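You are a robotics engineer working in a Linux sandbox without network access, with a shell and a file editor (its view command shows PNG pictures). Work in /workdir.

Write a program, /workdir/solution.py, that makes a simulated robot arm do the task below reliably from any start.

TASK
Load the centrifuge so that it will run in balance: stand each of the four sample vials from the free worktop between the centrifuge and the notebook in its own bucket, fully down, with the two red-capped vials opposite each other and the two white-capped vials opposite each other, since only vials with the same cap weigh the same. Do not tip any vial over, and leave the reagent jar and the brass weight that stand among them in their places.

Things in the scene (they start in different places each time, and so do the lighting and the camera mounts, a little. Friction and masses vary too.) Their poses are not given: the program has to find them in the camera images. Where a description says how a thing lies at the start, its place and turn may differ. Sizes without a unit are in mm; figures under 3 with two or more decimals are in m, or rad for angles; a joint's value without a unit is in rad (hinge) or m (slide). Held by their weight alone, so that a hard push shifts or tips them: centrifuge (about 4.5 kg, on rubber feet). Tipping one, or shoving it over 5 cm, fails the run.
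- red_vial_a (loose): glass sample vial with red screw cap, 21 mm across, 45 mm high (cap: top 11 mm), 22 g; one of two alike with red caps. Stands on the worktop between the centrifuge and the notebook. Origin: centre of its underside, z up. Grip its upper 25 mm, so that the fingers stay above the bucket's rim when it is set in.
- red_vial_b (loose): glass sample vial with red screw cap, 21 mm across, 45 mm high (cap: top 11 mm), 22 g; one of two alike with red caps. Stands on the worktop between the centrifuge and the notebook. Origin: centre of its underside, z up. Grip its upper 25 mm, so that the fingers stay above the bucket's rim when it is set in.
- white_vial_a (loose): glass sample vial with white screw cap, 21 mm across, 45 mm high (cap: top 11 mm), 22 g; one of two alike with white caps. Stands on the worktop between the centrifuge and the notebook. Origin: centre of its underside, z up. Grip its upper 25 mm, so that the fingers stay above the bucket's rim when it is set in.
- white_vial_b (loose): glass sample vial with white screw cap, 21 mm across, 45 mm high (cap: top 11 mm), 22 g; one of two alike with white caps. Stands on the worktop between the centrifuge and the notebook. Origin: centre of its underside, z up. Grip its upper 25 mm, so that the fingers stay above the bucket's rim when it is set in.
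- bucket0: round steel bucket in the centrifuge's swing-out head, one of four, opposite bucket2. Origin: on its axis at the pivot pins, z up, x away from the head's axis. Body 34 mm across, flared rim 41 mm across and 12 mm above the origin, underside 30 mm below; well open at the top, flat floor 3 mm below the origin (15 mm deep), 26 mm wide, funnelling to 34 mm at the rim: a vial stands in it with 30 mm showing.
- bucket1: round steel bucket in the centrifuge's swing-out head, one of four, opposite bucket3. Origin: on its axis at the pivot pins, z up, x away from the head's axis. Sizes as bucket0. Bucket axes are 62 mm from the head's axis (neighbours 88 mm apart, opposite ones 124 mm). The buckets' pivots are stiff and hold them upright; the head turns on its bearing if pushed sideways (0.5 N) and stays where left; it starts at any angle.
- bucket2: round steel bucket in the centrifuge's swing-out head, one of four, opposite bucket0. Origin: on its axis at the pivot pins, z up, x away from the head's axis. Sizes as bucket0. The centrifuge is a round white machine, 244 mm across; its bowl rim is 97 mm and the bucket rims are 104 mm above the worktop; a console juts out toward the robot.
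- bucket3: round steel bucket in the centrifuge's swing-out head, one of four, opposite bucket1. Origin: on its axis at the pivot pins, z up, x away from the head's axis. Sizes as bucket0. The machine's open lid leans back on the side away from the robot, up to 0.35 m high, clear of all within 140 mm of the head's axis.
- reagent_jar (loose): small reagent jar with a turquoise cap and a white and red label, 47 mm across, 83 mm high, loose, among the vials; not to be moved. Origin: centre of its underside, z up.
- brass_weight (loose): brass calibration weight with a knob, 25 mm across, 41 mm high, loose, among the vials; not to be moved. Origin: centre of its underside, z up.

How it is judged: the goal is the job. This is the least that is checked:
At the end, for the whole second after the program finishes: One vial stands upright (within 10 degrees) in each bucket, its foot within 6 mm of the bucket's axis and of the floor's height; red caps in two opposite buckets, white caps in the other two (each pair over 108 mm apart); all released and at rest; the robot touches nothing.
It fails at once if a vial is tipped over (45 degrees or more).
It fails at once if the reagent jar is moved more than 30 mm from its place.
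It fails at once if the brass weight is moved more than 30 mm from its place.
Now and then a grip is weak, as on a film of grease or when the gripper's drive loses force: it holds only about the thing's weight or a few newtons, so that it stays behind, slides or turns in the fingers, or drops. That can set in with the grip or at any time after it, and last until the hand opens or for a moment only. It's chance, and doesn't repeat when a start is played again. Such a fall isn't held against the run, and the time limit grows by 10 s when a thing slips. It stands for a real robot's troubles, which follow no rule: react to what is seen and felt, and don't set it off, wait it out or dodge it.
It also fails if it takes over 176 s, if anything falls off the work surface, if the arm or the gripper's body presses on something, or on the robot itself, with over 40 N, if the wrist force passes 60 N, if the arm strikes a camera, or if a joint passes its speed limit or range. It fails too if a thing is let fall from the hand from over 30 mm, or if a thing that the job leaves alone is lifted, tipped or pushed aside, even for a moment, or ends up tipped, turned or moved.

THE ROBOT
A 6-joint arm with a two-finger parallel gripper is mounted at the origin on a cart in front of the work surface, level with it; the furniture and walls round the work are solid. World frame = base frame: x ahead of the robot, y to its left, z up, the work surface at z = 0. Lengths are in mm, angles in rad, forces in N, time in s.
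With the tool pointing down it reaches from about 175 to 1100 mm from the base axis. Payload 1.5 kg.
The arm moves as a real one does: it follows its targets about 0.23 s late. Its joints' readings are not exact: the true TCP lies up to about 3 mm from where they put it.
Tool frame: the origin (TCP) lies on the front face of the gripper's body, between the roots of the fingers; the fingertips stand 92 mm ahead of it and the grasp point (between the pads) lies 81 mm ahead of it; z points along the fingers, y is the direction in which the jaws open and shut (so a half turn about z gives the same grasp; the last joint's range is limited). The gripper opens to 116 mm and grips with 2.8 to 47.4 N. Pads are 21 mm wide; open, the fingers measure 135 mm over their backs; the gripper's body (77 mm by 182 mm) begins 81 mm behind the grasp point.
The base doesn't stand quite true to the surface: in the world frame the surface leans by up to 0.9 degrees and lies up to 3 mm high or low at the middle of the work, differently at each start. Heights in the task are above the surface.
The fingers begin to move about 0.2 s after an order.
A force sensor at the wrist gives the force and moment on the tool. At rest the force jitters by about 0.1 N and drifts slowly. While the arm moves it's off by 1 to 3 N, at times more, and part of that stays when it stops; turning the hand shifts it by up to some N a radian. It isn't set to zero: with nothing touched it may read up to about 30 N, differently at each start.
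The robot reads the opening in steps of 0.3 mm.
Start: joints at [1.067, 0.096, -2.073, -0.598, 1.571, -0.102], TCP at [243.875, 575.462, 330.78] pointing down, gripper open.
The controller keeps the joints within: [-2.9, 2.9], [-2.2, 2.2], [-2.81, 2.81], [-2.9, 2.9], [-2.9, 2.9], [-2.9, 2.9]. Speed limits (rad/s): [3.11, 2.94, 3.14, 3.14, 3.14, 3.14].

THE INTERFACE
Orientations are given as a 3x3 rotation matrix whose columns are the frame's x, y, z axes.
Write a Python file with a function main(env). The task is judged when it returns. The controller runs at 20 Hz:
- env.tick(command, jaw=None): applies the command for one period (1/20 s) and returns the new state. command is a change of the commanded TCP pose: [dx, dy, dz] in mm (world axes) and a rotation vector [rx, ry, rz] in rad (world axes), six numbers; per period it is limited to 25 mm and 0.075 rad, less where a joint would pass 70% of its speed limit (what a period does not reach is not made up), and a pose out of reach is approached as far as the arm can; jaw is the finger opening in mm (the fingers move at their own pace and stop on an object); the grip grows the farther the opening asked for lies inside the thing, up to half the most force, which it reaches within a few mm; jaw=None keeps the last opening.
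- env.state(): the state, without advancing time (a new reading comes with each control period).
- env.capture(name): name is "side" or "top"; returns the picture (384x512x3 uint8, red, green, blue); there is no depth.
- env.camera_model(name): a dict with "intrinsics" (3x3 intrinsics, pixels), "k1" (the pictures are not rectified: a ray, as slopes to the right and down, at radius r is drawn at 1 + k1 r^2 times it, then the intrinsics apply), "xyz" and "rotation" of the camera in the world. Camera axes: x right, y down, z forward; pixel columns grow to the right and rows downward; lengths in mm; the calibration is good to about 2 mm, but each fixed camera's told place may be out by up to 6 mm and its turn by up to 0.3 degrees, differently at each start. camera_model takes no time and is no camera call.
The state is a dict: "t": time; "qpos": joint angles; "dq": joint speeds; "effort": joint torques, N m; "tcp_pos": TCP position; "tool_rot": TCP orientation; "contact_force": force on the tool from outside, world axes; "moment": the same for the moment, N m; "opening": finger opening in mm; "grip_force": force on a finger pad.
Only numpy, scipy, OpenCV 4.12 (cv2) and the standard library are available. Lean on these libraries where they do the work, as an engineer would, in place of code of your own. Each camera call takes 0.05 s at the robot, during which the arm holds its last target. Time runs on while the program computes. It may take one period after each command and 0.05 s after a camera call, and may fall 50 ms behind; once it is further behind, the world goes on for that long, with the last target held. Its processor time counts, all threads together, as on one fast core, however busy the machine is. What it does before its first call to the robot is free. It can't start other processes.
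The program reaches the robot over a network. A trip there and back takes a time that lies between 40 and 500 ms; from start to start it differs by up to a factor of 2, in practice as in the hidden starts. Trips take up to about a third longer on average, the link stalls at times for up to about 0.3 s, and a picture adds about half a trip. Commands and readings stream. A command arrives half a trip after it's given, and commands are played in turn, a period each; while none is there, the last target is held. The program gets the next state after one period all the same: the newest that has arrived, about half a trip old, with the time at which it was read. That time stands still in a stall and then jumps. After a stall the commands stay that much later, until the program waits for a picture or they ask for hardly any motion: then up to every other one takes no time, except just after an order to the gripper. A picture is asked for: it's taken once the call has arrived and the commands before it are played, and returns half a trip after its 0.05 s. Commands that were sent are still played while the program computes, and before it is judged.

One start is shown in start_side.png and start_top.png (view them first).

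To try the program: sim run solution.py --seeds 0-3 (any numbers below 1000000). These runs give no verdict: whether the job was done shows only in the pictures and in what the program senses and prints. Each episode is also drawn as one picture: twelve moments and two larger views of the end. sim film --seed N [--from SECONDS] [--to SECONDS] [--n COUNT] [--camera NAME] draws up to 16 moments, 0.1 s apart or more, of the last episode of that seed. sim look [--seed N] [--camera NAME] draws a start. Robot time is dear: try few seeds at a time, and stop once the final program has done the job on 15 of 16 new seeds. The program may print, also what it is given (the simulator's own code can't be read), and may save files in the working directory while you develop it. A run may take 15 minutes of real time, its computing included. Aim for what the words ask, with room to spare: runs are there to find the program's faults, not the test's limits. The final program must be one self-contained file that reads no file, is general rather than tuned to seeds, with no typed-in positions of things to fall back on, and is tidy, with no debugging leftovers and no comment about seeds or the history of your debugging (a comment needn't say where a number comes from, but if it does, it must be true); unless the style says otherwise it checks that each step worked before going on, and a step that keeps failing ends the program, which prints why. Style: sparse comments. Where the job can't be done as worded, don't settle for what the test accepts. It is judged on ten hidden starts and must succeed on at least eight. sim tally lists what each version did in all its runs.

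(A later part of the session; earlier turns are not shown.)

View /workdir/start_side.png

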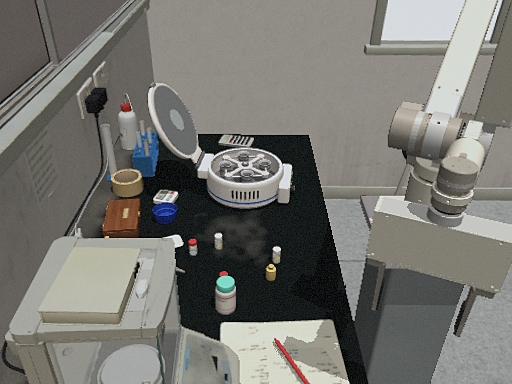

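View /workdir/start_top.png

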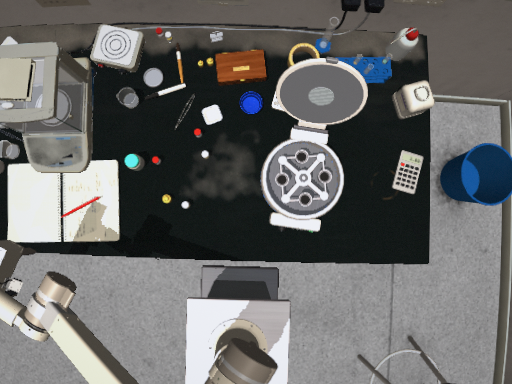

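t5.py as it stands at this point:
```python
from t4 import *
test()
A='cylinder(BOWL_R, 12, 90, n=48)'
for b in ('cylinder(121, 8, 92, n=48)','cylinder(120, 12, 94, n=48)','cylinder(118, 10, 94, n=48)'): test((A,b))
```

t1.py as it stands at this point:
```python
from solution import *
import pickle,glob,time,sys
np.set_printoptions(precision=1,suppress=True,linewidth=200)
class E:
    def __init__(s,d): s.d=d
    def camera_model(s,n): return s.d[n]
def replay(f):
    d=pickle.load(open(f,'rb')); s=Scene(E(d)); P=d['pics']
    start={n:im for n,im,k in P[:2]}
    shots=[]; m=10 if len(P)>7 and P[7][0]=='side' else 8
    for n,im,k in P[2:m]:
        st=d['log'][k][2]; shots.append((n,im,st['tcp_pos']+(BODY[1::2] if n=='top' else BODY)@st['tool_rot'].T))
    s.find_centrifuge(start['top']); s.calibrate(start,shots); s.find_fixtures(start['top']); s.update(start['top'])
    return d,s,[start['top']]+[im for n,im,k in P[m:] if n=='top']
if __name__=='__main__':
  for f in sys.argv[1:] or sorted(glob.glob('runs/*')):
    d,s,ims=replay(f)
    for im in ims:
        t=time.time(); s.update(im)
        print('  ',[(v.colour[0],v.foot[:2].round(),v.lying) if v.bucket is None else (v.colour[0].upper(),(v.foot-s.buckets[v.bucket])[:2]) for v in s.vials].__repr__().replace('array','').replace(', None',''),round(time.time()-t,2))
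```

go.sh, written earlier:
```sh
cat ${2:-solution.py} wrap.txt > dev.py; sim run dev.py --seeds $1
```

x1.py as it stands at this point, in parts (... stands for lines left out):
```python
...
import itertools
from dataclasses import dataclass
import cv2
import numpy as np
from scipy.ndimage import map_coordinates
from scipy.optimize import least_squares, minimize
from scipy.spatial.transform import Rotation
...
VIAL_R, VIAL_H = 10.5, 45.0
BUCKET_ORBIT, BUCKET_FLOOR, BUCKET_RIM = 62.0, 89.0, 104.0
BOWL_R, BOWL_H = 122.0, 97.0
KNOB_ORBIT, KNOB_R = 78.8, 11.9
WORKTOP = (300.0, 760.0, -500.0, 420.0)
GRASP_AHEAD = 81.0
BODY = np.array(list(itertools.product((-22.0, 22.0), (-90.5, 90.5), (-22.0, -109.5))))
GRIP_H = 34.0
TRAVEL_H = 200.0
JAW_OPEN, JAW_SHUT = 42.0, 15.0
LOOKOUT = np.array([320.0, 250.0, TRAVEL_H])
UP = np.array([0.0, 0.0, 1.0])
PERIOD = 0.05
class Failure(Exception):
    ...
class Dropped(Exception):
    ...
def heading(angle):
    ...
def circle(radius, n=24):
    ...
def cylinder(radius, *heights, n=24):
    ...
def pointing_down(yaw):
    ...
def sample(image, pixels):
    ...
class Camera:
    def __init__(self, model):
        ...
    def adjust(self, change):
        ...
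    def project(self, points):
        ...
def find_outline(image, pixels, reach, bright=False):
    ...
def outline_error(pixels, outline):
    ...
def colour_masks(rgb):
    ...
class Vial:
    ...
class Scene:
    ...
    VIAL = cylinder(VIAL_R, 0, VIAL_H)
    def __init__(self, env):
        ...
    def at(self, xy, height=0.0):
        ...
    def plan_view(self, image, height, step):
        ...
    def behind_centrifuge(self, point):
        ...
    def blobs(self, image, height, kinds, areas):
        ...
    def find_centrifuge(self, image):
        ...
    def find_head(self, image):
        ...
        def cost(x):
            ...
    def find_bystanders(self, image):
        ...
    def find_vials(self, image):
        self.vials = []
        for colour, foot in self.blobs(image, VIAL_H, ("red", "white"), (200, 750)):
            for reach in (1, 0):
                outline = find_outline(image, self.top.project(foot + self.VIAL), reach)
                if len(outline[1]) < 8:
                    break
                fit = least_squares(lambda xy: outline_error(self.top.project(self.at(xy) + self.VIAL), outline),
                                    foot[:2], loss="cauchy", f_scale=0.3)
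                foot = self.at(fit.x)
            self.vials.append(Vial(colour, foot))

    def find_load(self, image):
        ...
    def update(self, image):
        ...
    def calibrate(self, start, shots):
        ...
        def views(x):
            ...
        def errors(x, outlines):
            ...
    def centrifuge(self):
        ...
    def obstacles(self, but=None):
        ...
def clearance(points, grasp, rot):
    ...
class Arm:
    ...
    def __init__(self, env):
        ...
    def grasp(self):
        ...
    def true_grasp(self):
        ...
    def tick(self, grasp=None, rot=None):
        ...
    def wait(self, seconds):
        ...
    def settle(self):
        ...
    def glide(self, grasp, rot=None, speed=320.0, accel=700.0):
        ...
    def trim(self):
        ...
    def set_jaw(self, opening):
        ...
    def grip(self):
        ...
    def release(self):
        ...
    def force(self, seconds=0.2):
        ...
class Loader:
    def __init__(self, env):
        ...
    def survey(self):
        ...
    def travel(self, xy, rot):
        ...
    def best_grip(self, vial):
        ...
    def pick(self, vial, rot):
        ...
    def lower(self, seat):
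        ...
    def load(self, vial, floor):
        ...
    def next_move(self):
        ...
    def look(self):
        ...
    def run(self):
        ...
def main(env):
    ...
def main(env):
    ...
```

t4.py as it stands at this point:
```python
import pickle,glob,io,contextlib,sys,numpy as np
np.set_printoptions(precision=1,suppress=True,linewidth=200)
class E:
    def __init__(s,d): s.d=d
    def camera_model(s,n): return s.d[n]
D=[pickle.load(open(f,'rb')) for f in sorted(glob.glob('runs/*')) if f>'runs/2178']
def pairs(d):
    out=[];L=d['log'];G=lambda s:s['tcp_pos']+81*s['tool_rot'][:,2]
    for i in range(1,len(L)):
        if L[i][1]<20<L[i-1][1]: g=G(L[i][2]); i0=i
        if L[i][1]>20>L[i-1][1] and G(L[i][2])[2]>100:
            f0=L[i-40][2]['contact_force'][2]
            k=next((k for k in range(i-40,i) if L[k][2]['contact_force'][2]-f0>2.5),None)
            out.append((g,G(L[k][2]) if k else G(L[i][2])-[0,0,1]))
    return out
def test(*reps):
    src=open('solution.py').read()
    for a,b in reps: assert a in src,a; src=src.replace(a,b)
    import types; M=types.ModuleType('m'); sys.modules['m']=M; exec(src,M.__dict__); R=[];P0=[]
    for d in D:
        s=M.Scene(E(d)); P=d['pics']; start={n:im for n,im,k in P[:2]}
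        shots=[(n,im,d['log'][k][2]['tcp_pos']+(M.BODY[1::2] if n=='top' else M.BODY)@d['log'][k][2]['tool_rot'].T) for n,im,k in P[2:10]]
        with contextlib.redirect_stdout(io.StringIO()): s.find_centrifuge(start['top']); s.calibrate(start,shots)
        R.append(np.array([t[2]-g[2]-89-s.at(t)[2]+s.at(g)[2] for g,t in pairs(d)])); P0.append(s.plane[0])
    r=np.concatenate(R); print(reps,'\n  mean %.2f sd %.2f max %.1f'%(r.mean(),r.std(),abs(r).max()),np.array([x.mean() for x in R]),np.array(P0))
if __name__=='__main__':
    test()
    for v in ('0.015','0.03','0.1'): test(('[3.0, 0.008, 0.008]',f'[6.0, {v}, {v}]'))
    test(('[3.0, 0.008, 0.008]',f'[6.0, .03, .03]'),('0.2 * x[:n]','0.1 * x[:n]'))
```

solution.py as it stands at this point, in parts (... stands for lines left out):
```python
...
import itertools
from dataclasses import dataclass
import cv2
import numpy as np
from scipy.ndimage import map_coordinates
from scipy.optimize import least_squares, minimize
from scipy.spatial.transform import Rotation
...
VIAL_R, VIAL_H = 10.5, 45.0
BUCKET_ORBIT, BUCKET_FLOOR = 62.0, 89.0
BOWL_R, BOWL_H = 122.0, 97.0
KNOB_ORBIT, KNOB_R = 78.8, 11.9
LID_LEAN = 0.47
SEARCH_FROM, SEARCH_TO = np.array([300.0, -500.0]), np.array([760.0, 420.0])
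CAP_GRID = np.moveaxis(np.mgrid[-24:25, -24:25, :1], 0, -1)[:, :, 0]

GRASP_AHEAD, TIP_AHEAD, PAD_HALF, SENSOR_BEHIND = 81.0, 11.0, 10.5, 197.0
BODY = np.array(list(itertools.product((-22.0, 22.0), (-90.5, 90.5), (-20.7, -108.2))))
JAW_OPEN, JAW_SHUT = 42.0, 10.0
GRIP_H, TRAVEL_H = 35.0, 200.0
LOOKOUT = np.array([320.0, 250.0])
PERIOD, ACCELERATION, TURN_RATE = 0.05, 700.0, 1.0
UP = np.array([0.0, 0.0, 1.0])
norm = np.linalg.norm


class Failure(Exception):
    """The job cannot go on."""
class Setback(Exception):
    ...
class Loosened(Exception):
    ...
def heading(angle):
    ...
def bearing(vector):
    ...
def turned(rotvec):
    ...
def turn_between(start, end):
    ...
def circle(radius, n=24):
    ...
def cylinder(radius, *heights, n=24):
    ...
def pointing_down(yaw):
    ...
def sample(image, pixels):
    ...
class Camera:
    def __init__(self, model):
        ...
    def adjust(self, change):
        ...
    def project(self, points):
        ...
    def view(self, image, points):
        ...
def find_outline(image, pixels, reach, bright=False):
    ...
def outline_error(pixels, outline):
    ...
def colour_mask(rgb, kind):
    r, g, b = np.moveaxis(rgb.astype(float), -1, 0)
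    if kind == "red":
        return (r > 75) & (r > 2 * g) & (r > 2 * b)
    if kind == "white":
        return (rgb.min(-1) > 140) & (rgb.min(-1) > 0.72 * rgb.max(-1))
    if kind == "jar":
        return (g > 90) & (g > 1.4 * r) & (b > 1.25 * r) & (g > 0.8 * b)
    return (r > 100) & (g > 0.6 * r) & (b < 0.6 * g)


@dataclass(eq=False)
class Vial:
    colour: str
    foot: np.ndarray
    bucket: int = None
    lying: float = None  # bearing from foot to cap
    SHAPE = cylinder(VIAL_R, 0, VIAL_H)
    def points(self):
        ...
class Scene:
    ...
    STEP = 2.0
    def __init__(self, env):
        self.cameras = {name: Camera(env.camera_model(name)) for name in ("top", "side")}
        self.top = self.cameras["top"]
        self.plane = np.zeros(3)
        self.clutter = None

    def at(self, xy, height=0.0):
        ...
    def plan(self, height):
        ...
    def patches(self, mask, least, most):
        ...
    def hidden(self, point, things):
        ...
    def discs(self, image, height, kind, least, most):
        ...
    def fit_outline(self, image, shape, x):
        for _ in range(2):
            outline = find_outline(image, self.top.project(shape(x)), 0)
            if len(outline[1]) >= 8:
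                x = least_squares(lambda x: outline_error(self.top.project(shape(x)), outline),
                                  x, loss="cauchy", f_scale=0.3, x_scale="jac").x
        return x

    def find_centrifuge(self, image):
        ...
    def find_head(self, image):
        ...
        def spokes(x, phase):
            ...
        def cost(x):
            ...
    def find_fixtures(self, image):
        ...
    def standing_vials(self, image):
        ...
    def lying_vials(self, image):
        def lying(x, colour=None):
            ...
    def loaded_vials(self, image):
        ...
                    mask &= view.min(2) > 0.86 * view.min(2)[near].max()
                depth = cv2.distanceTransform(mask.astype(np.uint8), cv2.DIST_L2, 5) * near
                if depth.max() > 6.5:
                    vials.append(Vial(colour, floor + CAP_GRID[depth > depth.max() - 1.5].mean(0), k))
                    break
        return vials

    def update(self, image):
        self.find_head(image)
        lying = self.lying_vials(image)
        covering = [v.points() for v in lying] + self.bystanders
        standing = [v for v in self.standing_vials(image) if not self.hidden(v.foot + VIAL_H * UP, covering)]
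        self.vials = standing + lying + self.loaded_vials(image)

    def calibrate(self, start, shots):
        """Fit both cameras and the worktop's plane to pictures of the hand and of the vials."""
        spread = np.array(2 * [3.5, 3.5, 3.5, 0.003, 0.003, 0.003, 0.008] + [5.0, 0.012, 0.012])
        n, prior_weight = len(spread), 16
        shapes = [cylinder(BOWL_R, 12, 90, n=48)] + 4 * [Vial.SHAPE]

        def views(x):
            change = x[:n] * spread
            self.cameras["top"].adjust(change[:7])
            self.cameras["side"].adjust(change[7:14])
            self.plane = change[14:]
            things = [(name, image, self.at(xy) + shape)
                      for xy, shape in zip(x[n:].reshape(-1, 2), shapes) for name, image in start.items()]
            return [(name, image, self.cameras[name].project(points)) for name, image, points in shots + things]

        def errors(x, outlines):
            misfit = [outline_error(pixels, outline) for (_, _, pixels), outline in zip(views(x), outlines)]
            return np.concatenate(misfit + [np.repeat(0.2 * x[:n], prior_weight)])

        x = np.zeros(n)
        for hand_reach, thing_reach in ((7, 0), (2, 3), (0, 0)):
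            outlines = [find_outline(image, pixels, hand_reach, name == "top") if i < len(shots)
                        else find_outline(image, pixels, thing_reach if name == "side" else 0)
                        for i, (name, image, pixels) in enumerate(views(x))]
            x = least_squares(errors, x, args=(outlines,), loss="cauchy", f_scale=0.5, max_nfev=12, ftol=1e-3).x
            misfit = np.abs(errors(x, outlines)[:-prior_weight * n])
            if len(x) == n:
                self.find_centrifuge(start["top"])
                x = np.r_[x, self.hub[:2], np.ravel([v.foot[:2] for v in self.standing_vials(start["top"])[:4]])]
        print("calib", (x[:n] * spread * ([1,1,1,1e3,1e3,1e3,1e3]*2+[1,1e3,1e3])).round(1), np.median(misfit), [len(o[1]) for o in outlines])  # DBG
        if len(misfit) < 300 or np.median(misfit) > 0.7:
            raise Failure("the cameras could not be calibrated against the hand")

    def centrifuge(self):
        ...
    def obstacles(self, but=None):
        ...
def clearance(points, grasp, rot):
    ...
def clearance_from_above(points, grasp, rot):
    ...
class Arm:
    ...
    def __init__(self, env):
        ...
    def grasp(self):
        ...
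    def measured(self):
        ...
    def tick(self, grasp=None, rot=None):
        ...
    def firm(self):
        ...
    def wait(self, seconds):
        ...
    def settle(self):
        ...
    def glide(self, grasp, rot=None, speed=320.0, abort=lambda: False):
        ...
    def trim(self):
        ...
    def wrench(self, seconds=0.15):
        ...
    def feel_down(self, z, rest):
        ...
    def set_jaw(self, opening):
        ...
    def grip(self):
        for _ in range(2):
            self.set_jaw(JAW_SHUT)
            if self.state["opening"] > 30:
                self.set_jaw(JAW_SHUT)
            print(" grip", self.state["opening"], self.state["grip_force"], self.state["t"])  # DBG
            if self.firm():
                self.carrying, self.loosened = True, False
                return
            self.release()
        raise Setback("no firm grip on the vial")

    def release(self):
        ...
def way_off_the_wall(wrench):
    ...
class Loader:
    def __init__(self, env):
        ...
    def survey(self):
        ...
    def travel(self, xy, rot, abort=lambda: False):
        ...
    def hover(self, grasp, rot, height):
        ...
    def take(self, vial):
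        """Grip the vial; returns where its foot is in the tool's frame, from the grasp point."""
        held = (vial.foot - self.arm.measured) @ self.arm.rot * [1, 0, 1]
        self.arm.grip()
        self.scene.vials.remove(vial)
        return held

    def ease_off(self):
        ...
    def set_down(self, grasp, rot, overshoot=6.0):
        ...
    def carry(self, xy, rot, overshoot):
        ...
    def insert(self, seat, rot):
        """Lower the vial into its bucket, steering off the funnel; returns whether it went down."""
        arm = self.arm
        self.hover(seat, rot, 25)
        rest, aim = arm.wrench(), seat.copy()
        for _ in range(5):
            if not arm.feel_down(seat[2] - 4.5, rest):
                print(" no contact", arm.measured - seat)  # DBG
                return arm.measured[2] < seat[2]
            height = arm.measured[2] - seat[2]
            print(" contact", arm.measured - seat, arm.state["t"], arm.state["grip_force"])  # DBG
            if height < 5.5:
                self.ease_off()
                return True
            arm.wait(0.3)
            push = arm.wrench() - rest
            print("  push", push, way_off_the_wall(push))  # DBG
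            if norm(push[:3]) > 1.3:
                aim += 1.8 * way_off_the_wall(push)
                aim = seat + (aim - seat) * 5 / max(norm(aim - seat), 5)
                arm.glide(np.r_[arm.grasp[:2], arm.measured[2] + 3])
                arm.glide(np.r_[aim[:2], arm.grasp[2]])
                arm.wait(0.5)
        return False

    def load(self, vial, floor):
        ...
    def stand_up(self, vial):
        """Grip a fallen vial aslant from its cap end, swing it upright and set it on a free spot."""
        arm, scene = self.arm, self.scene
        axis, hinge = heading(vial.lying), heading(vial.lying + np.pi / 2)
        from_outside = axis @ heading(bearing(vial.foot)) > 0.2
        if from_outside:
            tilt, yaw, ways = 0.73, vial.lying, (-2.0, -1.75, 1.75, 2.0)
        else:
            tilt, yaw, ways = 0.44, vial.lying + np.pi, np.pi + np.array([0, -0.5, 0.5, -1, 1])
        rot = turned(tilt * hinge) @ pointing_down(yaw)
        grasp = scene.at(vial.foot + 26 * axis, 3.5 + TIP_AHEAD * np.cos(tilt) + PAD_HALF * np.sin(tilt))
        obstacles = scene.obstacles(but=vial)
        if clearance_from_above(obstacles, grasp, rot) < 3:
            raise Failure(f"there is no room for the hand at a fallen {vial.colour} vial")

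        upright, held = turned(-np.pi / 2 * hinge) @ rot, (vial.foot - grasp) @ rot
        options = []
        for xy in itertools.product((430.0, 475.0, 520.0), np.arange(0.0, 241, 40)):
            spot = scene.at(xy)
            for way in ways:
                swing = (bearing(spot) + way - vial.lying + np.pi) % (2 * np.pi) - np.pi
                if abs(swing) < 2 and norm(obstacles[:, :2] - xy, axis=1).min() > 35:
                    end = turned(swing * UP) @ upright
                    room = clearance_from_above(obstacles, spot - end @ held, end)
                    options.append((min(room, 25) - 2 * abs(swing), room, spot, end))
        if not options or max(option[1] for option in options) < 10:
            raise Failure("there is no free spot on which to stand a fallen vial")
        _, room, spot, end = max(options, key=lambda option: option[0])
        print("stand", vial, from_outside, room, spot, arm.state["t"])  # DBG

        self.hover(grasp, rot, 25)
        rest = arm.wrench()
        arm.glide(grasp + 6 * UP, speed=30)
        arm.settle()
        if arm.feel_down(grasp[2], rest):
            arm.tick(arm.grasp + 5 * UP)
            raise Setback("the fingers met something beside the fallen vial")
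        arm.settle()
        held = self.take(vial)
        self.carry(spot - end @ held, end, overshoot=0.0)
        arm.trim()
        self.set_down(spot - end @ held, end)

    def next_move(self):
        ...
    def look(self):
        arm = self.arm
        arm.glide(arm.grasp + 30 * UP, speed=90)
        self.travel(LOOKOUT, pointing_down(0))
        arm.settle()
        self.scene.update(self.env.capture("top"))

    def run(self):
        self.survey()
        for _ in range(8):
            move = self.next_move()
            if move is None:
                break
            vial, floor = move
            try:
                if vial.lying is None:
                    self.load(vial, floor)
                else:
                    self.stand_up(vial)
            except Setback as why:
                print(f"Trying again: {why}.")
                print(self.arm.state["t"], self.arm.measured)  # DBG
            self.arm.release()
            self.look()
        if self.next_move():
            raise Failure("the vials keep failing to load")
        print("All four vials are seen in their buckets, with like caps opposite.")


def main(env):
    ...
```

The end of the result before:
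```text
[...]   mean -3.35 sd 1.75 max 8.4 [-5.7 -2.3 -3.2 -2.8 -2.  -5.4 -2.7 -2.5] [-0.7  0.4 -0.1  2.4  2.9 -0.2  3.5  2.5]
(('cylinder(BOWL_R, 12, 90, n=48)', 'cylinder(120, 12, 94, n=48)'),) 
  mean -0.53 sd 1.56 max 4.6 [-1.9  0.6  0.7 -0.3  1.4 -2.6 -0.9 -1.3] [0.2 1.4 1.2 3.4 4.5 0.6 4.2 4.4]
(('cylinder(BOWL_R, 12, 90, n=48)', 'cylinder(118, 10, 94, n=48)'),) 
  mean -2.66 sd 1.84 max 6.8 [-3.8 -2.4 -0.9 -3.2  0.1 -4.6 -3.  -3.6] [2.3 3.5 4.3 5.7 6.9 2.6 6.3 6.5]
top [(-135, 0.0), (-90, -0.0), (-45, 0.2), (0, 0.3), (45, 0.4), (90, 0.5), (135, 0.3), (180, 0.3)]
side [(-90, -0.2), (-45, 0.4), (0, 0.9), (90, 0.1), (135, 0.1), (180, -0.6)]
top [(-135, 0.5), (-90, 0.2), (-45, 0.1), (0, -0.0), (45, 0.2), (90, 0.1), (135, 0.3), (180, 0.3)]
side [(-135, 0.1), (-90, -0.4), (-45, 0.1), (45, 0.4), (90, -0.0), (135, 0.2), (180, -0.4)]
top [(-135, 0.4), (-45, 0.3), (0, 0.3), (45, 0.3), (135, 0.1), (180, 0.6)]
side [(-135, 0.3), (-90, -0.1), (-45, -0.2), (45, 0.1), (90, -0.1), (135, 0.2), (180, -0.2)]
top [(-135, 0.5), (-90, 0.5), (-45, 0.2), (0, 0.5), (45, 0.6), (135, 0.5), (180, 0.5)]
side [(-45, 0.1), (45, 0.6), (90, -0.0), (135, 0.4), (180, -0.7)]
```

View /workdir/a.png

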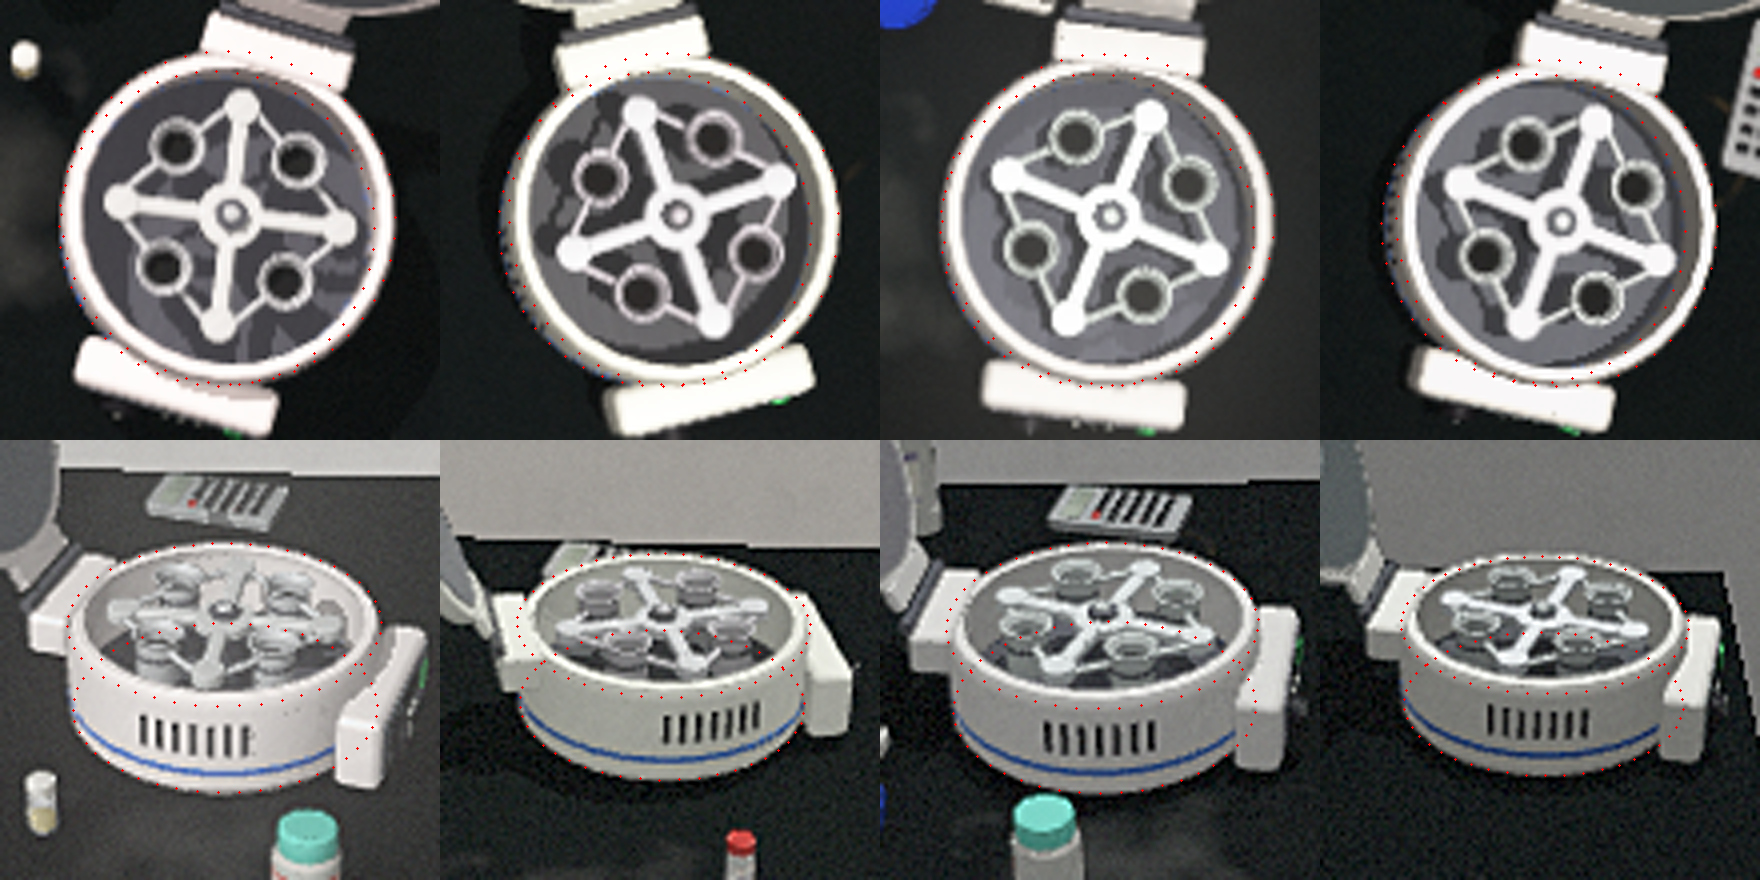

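```bash
cd /workdir; python3 - <<'E'
s=open('solution.py').read()
def rep(a,b):
    global s
    assert s.count(a)==1,a
    s=s.replace(a,b)
def between(a,b,new):
    global s
    i=s.index(a); j=s.index(b,i); s=s[:i]+new+s[j:]
rep('''        shapes = [cylinder(BOWL_R, 12, 90, n=48)] + 4 * [Vial.SHAPE]
''','')
rep('[5.0, 0.012, 0.012])','[5.0, 0.012, 0.012] + [5.0])')
rep('''            self.plane = change[14:]
''','''            self.plane = change[14:17]
            shapes = [cylinder(BOWL_R + change[17], 12, 94, n=48)] + 4 * [Vial.SHAPE]
''')
rep('*2+[1,1e3,1e3])','*2+[1,1e3,1e3,1])')
rep('to pictures of the hand and of the vials.','to pictures of the hand, the bowl and the vials.')
# lookouts, hand mask, second look
rep('LOOKOUT = np.array([320.0, 250.0])','LOOKOUTS = np.array([[265.0, 340.0], [200.0, 520.0]])')
between('    def update(','    def calibrate(','''    def update(self, image, hand=()):
        self.find_head(image)
        lying = [v for v in self.lying_vials(image) if not self.hidden(v.points().mean(0), hand)]
        covering = [*hand, *self.bystanders, *(v.points() for v in lying)]
        standing = [v for v in self.standing_vials(image) if not self.hidden(v.foot + VIAL_H * UP, covering)]
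        # An untouched vial keeps its earlier place, since the arm's shadow can skew a later picture.
        earlier = [v for v in self.vials if v.bucket is None and v.lying is None]
        standing = [next((e for e in earlier if norm(e.foot - v.foot) < 4), v) for v in standing]
        self.vials = standing + lying + self.loaded_vials(image)

''')
rep('''        self.clutter = None
''','''        self.vials = []
''')
rep('''        self.arm.grip()
        self.scene.vials.remove(vial)
''','''        self.scene.vials.remove(vial)
        self.arm.grip()
''')
between('        self.travel(LOOKOUT','    def run(','''        for lookout in LOOKOUTS:
            self.travel(lookout, pointing_down(0))
            arm.settle()
            self.scene.update(self.env.capture("top"), [arm.pos + (BODY * [1.5, 1.1, 1]) @ arm.rot.T])
            if len(self.scene.vials) == 4:
                break

''')
between('        rest, aim = arm.wrench()','    def load(','''        rest, aim, heights = arm.wrench(), seat.copy(), []
        for _ in range(5):
            if not arm.feel_down(seat[2] - 6, rest):
                print(" no contact", arm.measured - seat)  # DBG
                return arm.measured[2] < seat[2]
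            heights.append(arm.measured[2] - seat[2])
            print(" contact", arm.measured - seat, arm.state["t"], arm.state["grip_force"])  # DBG
            flat = len(heights) >= 3 and np.ptp(heights[-3:]) < 1
            if heights[-1] < 5 or flat:
                self.ease_off()
                return heights[-1] < 9
            arm.wait(0.3)
            push = arm.wrench() - rest
            print("  push", push, way_off_the_wall(push))  # DBG
            if norm(push[:3]) > 1.3:
                aim += 1.8 * way_off_the_wall(push)
                aim = seat + (aim - seat) * 5 / max(norm(aim - seat), 5)
                arm.glide(np.r_[arm.grasp[:2], arm.measured[2] + 3])
                arm.glide(np.r_[aim[:2], arm.grasp[2]])
                arm.wait(0.5)
        return False

''')
rep('''        self.survey()
        for _ in range(8):
            move = self.next_move()
            if move is None:
                break
            vial, floor = move
''','''        self.survey()
        for attempt in itertools.count():
            move = self.next_move()
            if move is None:
                return print("All four vials are seen in their buckets, with like caps opposite.")
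            if attempt == MOST_ATTEMPTS:
                raise Failure("the vials keep failing to load")
            vial, floor = move
''')
rep('''        if self.next_move():
            raise Failure("the vials keep failing to load")
        print("All four vials are seen in their buckets, with like caps opposite.")
''','')
rep('PERIOD, ACC','MOST_ATTEMPTS = 8\nPERIOD, ACC')
open('solution.py','w').write(s)
s=open('t4.py').read()
s=s.replace('R=[];P0=[]','R=[];P0=[];X=[]').replace('P0.append(s.plane[0])','P0.append(s.plane[0]); s.find_head(start["top"]); X.append(np.r_[s.hub[:2],np.mean([v.foot[:2] for v in s.standing_vials(start["top"])],0)])').replace('np.array(P0))','np.array(P0)); return np.array(X)')
open('t4.py','w').write(s)
E
cat > t5.py <<'E'
from t4 import *
X0=test(('[cylinder(BOWL_R + change[17], 12, 94, n=48)]','[cylinder(BOWL_R + 300, 900, 901, n=4)+[0,0,-2000]]'))
print(test()-X0)
for b in ('11, 94','13, 94','12, 93','12, 95','13, 95','11, 95'): test(('12, 94',b))
E
python3 t5.py; python3 t1.py runs/217997_386.69.pkl | head -1
```

```text
(('[cylinder(BOWL_R + change[17], 12, 94, n=48)]', '[cylinder(BOWL_R + 300, 900, 901, n=4)+[0,0,-2000]]'),) 
  mean 0.18 sd 2.47 max 5.2 [ 1.2  1.5 -3.1  2.   2.8 -3.2 -1.4  1.2] [-1.5  2.3  3.3  3.7  3.7  2.2  5.   5.1]
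() 
  mean -1.03 sd 1.66 max 5.1 [-2.   0.1  0.4 -1.1  1.1 -3.2 -1.2 -2.3] [0.3 1.7 3.  4.4 5.4 1.7 4.3 5.9]
[[-0.1  0.6  0.1  0.1]
 [ 0.2 -0.1  0.1  0.1]
 [ 0.  -0.2 -0.5 -0.1]
 [ 0.   0.7  0.1 -0. ]
 [-0.2  0.4 -0.1  0. ]
 [ 0.5 -0.3  0.2 -0.1]
 [ 0.4  0.   0.2  0.2]
 [ 0.1  0.4  0.1 -0.2]]
(('12, 94', '11, 94'),) 
  mean -2.06 sd 1.72 max 6.3 [-3.3 -1.1 -0.6 -2.   0.1 -4.2 -2.  -3.4] [0.7 2.1 3.1 4.6 5.8 2.  5.  6.3]
(('12, 94', '13, 94'),) 
  mean -0.09 sd 1.65 max 4.1 [-1.1  1.4  1.2 -0.2  1.9 -2.4 -0.4 -1.2] [-0.   1.3  2.5  4.1  5.4  1.6  4.   5.6]
(('12, 94', '12, 93'),) 
  mean -0.94 sd 1.62 max 5.0 [-1.9  0.3  0.4 -1.1  1.1 -3.1 -1.1 -2.1] [0.2 1.5 2.9 4.2 5.6 1.6 4.3 5.9]
(('12, 94', '12, 95'),) 
  mean -1.15 sd 1.64 max 5.2 [-2.2 -0.1  0.3 -1.2  0.9 -3.3 -1.1 -2.4] [0.1 1.8 2.8 4.4 5.6 1.7 4.2 6. ]
(('12, 94', '13, 95'),) 
  mean -0.43 sd 1.41 max 4.1 [-1.2  0.9  1.3 -0.2 -0.1 -2.4 -0.4 -1.4] [-0.3  2.2  2.6  4.1  3.7  1.5  3.9  5.6]
(('12, 94', '11, 95'),) 
  mean -2.36 sd 1.49 max 6.3 [-3.2 -1.3 -0.8 -2.1 -1.9 -4.2 -2.  -3.4] [0.4 2.2 3.2 4.6 4.2 1.9 4.9 6.2]
calib [-1.1 -1.8  0.2 -0.7 -1.  -2.3 -2.6  2.3 -3.8  4.4  0.1 -1.2  0.2 -5.5  1.7 -1.2  5.  -2.9] 0.2938525057022616 [69, 100, 110, 81, 133, 36, 103, 111, 109, 107, 36, 61, 40, 59, 38, 66, 40, 72]
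```

```bash
cd /workdir; sed -i 's/change\[17\], 12, 94/change[17], 13, 94/' solution.py; python3 - <<'E'
s=open('/workdir/solution.py').read()
a='''        for _ in range(2):
            self.set_jaw(JAW_SHUT)'''
assert a in s
open('/workdir/solution.py','w').write(s.replace(a,a.replace('2','3')))
E
cat > inj.txt <<'E'

OFF=iter([(4.5,0,0),(0,4.5,0),(-3.2,-3.2,0),(-4.5,0,0),(0,0,0),(0,0,0),(0,0,0)])
_ins=Loader.insert
def ins(L,seat,rot):
    o=np.array(next(OFF)); print('inject',o,'radial',((seat-L.scene.hub)[:2]/62).round(1)); return _ins(L,seat+o,rot)
Loader.insert=ins
_tick=Arm.tick; N=[0]
def tick(a,*k):
    _tick(a,*k)
    if a.carrying and a.state['t']>60 and not N[0] and a.grasp[2]>199 and a.grasp[1]<50: a.loosened=True; N[0]=1; print('fake loose',a.state['t'])
Arm.tick=tick
E
cat solution.py inj.txt > x3.py; sh go.sh 18-19 x3.py 2>&1 | sed 's/Vial(colour=//; s/bucket=None, lying=None)//; s/array//g' | cut -c1-200
```

```text
seed 18: ran (134.4 s, 0.79 s of it while the program computed)
  peaks (forces smoothed over 0.04 s; joint_speed as a share of its limit): {'wrist_N': 25.66, 'joint_speed': 0.28}
  printed:
    calib [-1.1 -1.6  1.2 -2.7  0.7 -2.5 -6.5  2.1 -3.5  4.4  0.2 -0.  -2.7 -3.4  4.   8.   4.3 -2.1] 0.2842223084158011 [87, 92, 107, 88, 125, 41, 105, 112, 109, 89, 42, 73, 38, 64, 39, 71, 37, 61]
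    load [] 4
    pick 'white', foot=([619.19,   8.22,   4.63]),  44.97067323168839 -12.000000000000002 15.0833
     grip 20.52 23.697758194982725 22.625
    inject [4.5 0.  0. ] radial [-0.9  0.5]
     contact [-0.4  -0.38  7.17] 30.2333 23.69906714141962
      push [-1.87  0.65  7.91  0.17  0.44  0.01] [-1.   -0.04  0.  ]
     contact [-0.06 -0.65  5.82] 31.5833 23.70123398907026
      push [-0.61 -0.36  5.98 -0.06  0.14 -0.  ] [-0.56 -0.83  0.  ]
     contact [-3.15 -1.57 -0.81] 34.7167 23.698921441002767
    load [('white', ([ 1.1, -2.4]))] 4
    pick 'red', foot=([625.77,  95.19,   5.05]),  98.65375040064461 -12.000000000000002 40.775
     grip 20.52 23.69669258594513 47.625
    inject [0.  4.5 0. ] radial [0.4 0.9]
     contact [ 0.43  0.2  10.26] 55.05 23.703394418630523
      push [-0.87 -2.13  3.2  -0.44  0.17  0.01] [-0.41 -0.91  0.  ]
     contact [-0.57 -1.22 -1.23] 58.6417 23.70082676410675
    load [('red', ([-0.9,  2.6])), ('white', ([ 1.4, -2.1]))] 4
    pick 'white', foot=([384.9 , 282.15,   3.92]),  79.73719596229712 -12.000000000000002 64.7917
     grip 20.52 23.69679931381621 70.7833
    fake loose 73.2417
     table [-1.91 -0.62 -1.87] 80.6417
    Trying again: the grip gave, so the vial was put back.
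    80.9917 [385.06 282.64  36.93]
    load [('red', ([-0.9,  2.6])), ('white', ([ 1.4, -2.1]))] 4
    pick 'white', foot=([386.2 , 281.8 ,   3.93]),  78.59751474607734 -12.000000000000002 84.9917
     grip 20.52 23.69414251246326 90.7917
    inject [-3.2 -3.2  0. ] radial [ 0.9 -0.4]
     contact [-0.16 -0.23 10.54] 99.4333 23.698253395610003
      push [ 0.78 -0.48 -0.07 -0.09 -0.19 -0.01] [ 0.78 -0.48  0.  ]
     contact [-0.09  0.36  2.04] 101.0667 23.69820495634114
    load [('red', ([-1.2,  3. ])), ('white', ([ 1.3, -2.4])), ('white', ([-1.2,  0. ]))] 4
    pick 'red', foot=([627.15, 320.67,   6.03]),  89.16484275625405 -12.000000000000002 107.55
     grip 20.52 23.696628763373155 114.275
    inject [-4.5  0.   0. ] radial [-0.5 -0.9]
     contact [-0.09 -0.02  8.56] 123.5333 23.701389063589886
      push [ 0.54 -0.17 -0.19  0.04 -0.09 -0.01] [ 0.54 -0.17  0.  ]
     contact [-0.16  0.17 -0.14] 125.225 23.711227599487756
    load [('red', ([-0.9,  2.8])), ('white', ([ 1.7, -2.4])), ('red', ([-2.2,  0.2])), ('white', ([-1.6, -0.1]))] 4
    All four vials are seen in their buckets, with like caps opposite.
    runs/218503_363.80.pkl
seed 19: ran (124.84 s, 1.48 s of it while the program computed)
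  peaks (forces smoothed over 0.04 s; joint_speed as a share of its limit): {'wrist_N': 27.73, 'joint_speed': 0.29}
  printed:
    calib [-2.2 -3.1  0.2 -3.1  0.9 -2.5 -6.2 -1.9 -2.1  4.7  0.7  1.  -4.8 -5.8  2.9  4.4  5.1 -2.5] 0.30880510313517107 [93, 94, 110, 80, 131, 44, 110, 113, 109, 85, 38, 69, 38, 65, 39, 72, 35, 64]
    load [] 4
    pick 'white', foot=([461.89,  99.85,   2.87]),  54.397988133200286 -12.000000000000002 13.6667
     grip 20.52 23.694955261275936 21.8417
    inject [4.5 0.  0. ] radial [-0.2  1. ]
     contact [0.14 0.23 8.39] 29.0917 23.702151616794254
      push [ 0.12  0.09 -0.15  0.   -0.   -0.  ] [0.12 0.09 0.  ]
     contact [-0.09  0.47 -0.33] 30.5833 23.700380769369076
    load [('white', ([ 1.7, -1.1]))] 4
    pick 'red', foot=([632.83, 104.4 ,   3.64]),  27.44559953310747 -12.000000000000002 36.5333
     grip 20.52 23.694445897571452 42.9833
    inject [0.  4.5 0. ] radial [1.  0.1]
     contact [0.2  0.53 7.43] 50.2917 23.70238758724554
      push [ 0.29 -0.17 -0.35 -0.01 -0.   -0.  ] [ 0.29 -0.17  0.  ]
     contact [ 0.14  0.6  -1.25] 51.7417 23.700224036729196
    load [('red', ([-0.1,  2.2])), ('white', ([ 1.6, -1.3]))] 4
    pick 'red', foot=([422.85, 216.79,   3.29]),  58.886267745763575 -12.000000000000002 58.15
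     grip 20.52 23.691074323191756 63.575
    fake loose 65.675
     table [-1.49 -0.56 -1.98] 72.975
    Trying again: the grip gave, so the vial was put back.
    73.3833 [423.99 217.11  36.19]
    load [('red', ([-0.1,  2.2])), ('white', ([ 1.6, -1.3]))] 4
    pick 'red', foot=([425.23, 216.25,   3.3 ]),  61.294870703542614 -12.000000000000002 77.45
     grip 20.52 23.69181603939296 83.0833
    inject [-3.2 -3.2  0. ] radial [-1.  -0.1]
     contact [-0.19 -0.17  7.72] 91.2917 23.695605564507787
      push [ 1.72  0.11 -0.05  0.05 -0.48  0.  ] [1.   0.06 0.  ]
     contact [ 2.02 -0.38 -0.97] 93.9333 23.699110902171014
    load [('red', ([0.4, 2.4])), ('white', ([ 1.9, -1.1])), ('red', ([-0.9, -1.4]))] 4
    pick 'white', foot=([353.4 , 273.15,   3.28]),  194.73430695115928 -12.000000000000002 100.1833
     grip 20.52 23.686228862170537 105.65
    inject [-4.5  0.   0. ] radial [ 0.1 -1. ]
     contact [-0.36 -0.24  8.39] 114.4 23.691648035855906
      push [ 0.74 -0.05 -0.02 -0.03 -0.11 -0.01] [ 0.74 -0.05  0.  ]
     contact [ 0.26  0.18 -0.37] 116.1833 23.69439589285321
    load [('red', ([0.3, 2.7])), ('white', ([ 1.6, -0.9])), ('red', ([-0.7, -1.2])), ('white', ([-2.1, -1.7]))] 4
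    All four vials are seen in their buckets, with like caps opposite.
    runs/218497_379.89.pkl
seed 18 drawn, picture: /workdir/pics/film_35_18.png
seed 19 drawn, picture: /workdir/pics/film_35_19.png
2 run
```

```bash
cd /workdir; python3 - <<'E'
s=open('solution.py').read()
def rep(a,b):
    global s
    assert s.count(a)==1,a
    s=s.replace(a,b)
def between(a,b,new):
    global s
    i=s.index(a); j=s.index(b,i); s=s[:i]+new+s[j:]
between('    def update(','    def calibrate(','''    def update(self, image, hand=()):
        self.find_head(image)
        vials = [v for v in self.lying_vials(image) if not self.hidden(v.points().mean(0), hand)]
        vials += self.loaded_vials(image)
        earlier = [v for v in self.vials if v.bucket is None and v.lying is None]
        for gain in (1.0, 1.7):  # the second pass is for caps in shadow
            for vial in self.standing_vials(cv2.convertScaleAbs(image, alpha=gain)):
                covering = [*hand, *self.bystanders, *(v.points() for v in vials)]
                if not self.hidden(vial.foot + VIAL_H * UP, covering):
                    # An untouched vial keeps its earlier place, which a shadow cannot skew.
                    vials.append(next((v for v in earlier if norm(v.foot - vial.foot) < 4), vial))
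            if len(vials) >= 4:
                break
        self.vials = vials

''')
rep('bucket: int = None','bucket: int | None = None'); rep('lying: float = None','lying: float | None = None')
rep('''(-20.7, -108.2))))''','''(-20.7, -108.2))))  # corners, tool frame''')
rep('_, room, spot, end = max','_, _, spot, end = max')
rep('from_outside, room, spot','from_outside, spot')
rep('''        from_outside = axis @''','''        # From beyond the vial the last joint's range calls for the other half turn of the hand,
        # which leaves the bracket underneath after the swing, so the slant is shared more evenly.
        from_outside = axis @''')
open('dbg.py','w').write(s)
open('solution.py','w').write(''.join(l for l in s.splitlines(True) if '# DBG' not in l))
E
python3 - <<'E'
import sys; sys.path.insert(0,'/workdir')
import os; os.chdir('/workdir')
from t1 import *
for f in sorted(glob.glob('runs/*')):
    d,s,ims=replay(f); out=[]
    for n,im,k in [p for p in d['pics'] if any(p[1] is i for i in ims)]:
        st=d['log'][max(k-1,0)][2]; hand=[st['tcp_pos']+(BODY*[1.5,1.1,1])@st['tool_rot'].T]
        s.vials=[]; s.update(im,hand); out.append(''.join(sorted(v.colour[0].upper() if v.bucket is not None else v.colour[0]+('_' if v.lying else '') for v in s.vials)))
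        if '218000' in f: print([v.foot for v in s.vials if v.foot[0]<390])
        if len(s.vials)==4:
            m=len(s.standing_vials(cv2.convertScaleAbs(im,alpha=1.7))); g=[v for v in s.standing_vials(cv2.convertScaleAbs(im,alpha=1.7)) if not s.hidden(v.foot+VIAL_H*UP,hand+s.bystanders+[u.points() for u in s.vials])]
            if g: out.append('ghost%s'%[(v.colour,v.foot[:2].round().tolist()) for v in g])
    print(f,out)
E
grep -n 'print\|DBG' solution.py; awk 'length>120' solution.py; wc -l solution.py
```

```text
runs/215655_410.88.pkl ['rrww', 'Wrrw', 'RWrw', 'RRWw', 'RRWW']
runs/215656_427.56.pkl ['rrww', 'Rrww', 'RWrw', 'RRWw', 'RRWW']
runs/215806_392.83.pkl ['rrww']
runs/215909_387.30.pkl ['rrww', 'Rrww', 'RWrw', 'RRWw', 'RRWW']
runs/215915_390.81.pkl ['rrww', 'Rrww', 'RWrw', 'RWWr', 'RRWW']
runs/215944_409.85.pkl ['rrww', 'Rrww', 'RWrw', 'RWWr', 'RRWW']
runs/215946_424.71.pkl ['rrww', 'Wrrw', 'Wrrw', 'RWrw', 'RRWw', 'RRWW']
runs/216048_401.87.pkl ['rrww', 'Rrww', 'RWrw', 'RWWr', 'RRWW']
runs/216051_393.13.pkl ['rrww', 'Rrww', 'RRww', 'RRWw', 'RRWW']
runs/216815_398.76.pkl ['rrww', 'rr_ww_']
runs/217315_414.01.pkl ['rrww', 'rr_ww', 'rr_ww_']
runs/217577_414.01.pkl ['rrww', 'rr_ww', 'rr_ww_', 'rrww_', 'rrww']
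runs/217811_379.74.pkl ['rrww', 'Wrrw', 'RWrw', 'RRWw', 'RRWW']
runs/217815_377.05.pkl ['rrww', 'Rrww', 'RWrw', 'RWWr', 'RRWW']
runs/217829_422.83.pkl ['rrww', 'Wrrw', 'RWrw', 'RRWw', 'RRWW']
runs/217830_377.52.pkl ['rrww', 'Wrrw', 'WWrr', 'RWWr', 'RRWW']
runs/217993_387.62.pkl ['rrww', 'Rrww', 'RWrw', 'RWWr', 'RRWW']
runs/217997_386.69.pkl ['rrww', 'Rrww', 'RWrw', 'RRWw', 'RRWW']
[array([384.9, 282.1,   3.9])]
[array([385.7, 281.9,   3.9])]
[array([385.7, 281.9,   3.9])]
[array([385.7, 281.9,   3.9])]
[array([385.7, 281.9,   3.9])]
runs/218000_363.80.pkl ['rrww', 'Wrrw', 'Wrrw', 'RWrw', 'RRWw']
runs/218015_402.97.pkl ['rrww', 'Rrww', 'RWrw', 'RWWr', 'RRWW']
runs/218497_379.89.pkl ['rrww', 'Wrrw', 'RWrw', 'RWrw', 'RRWw', 'RRWW']
runs/218503_363.80.pkl ['rrww', 'Wrrw', 'RWrw', 'RWrw', 'RWWr', 'RRWW']
710:                return print("All four vials are seen in their buckets, with like caps opposite.")
720:                print(f"Trying again: {why}.")
729:        print(f"Stopped: {why}.")
729 solution.py
```

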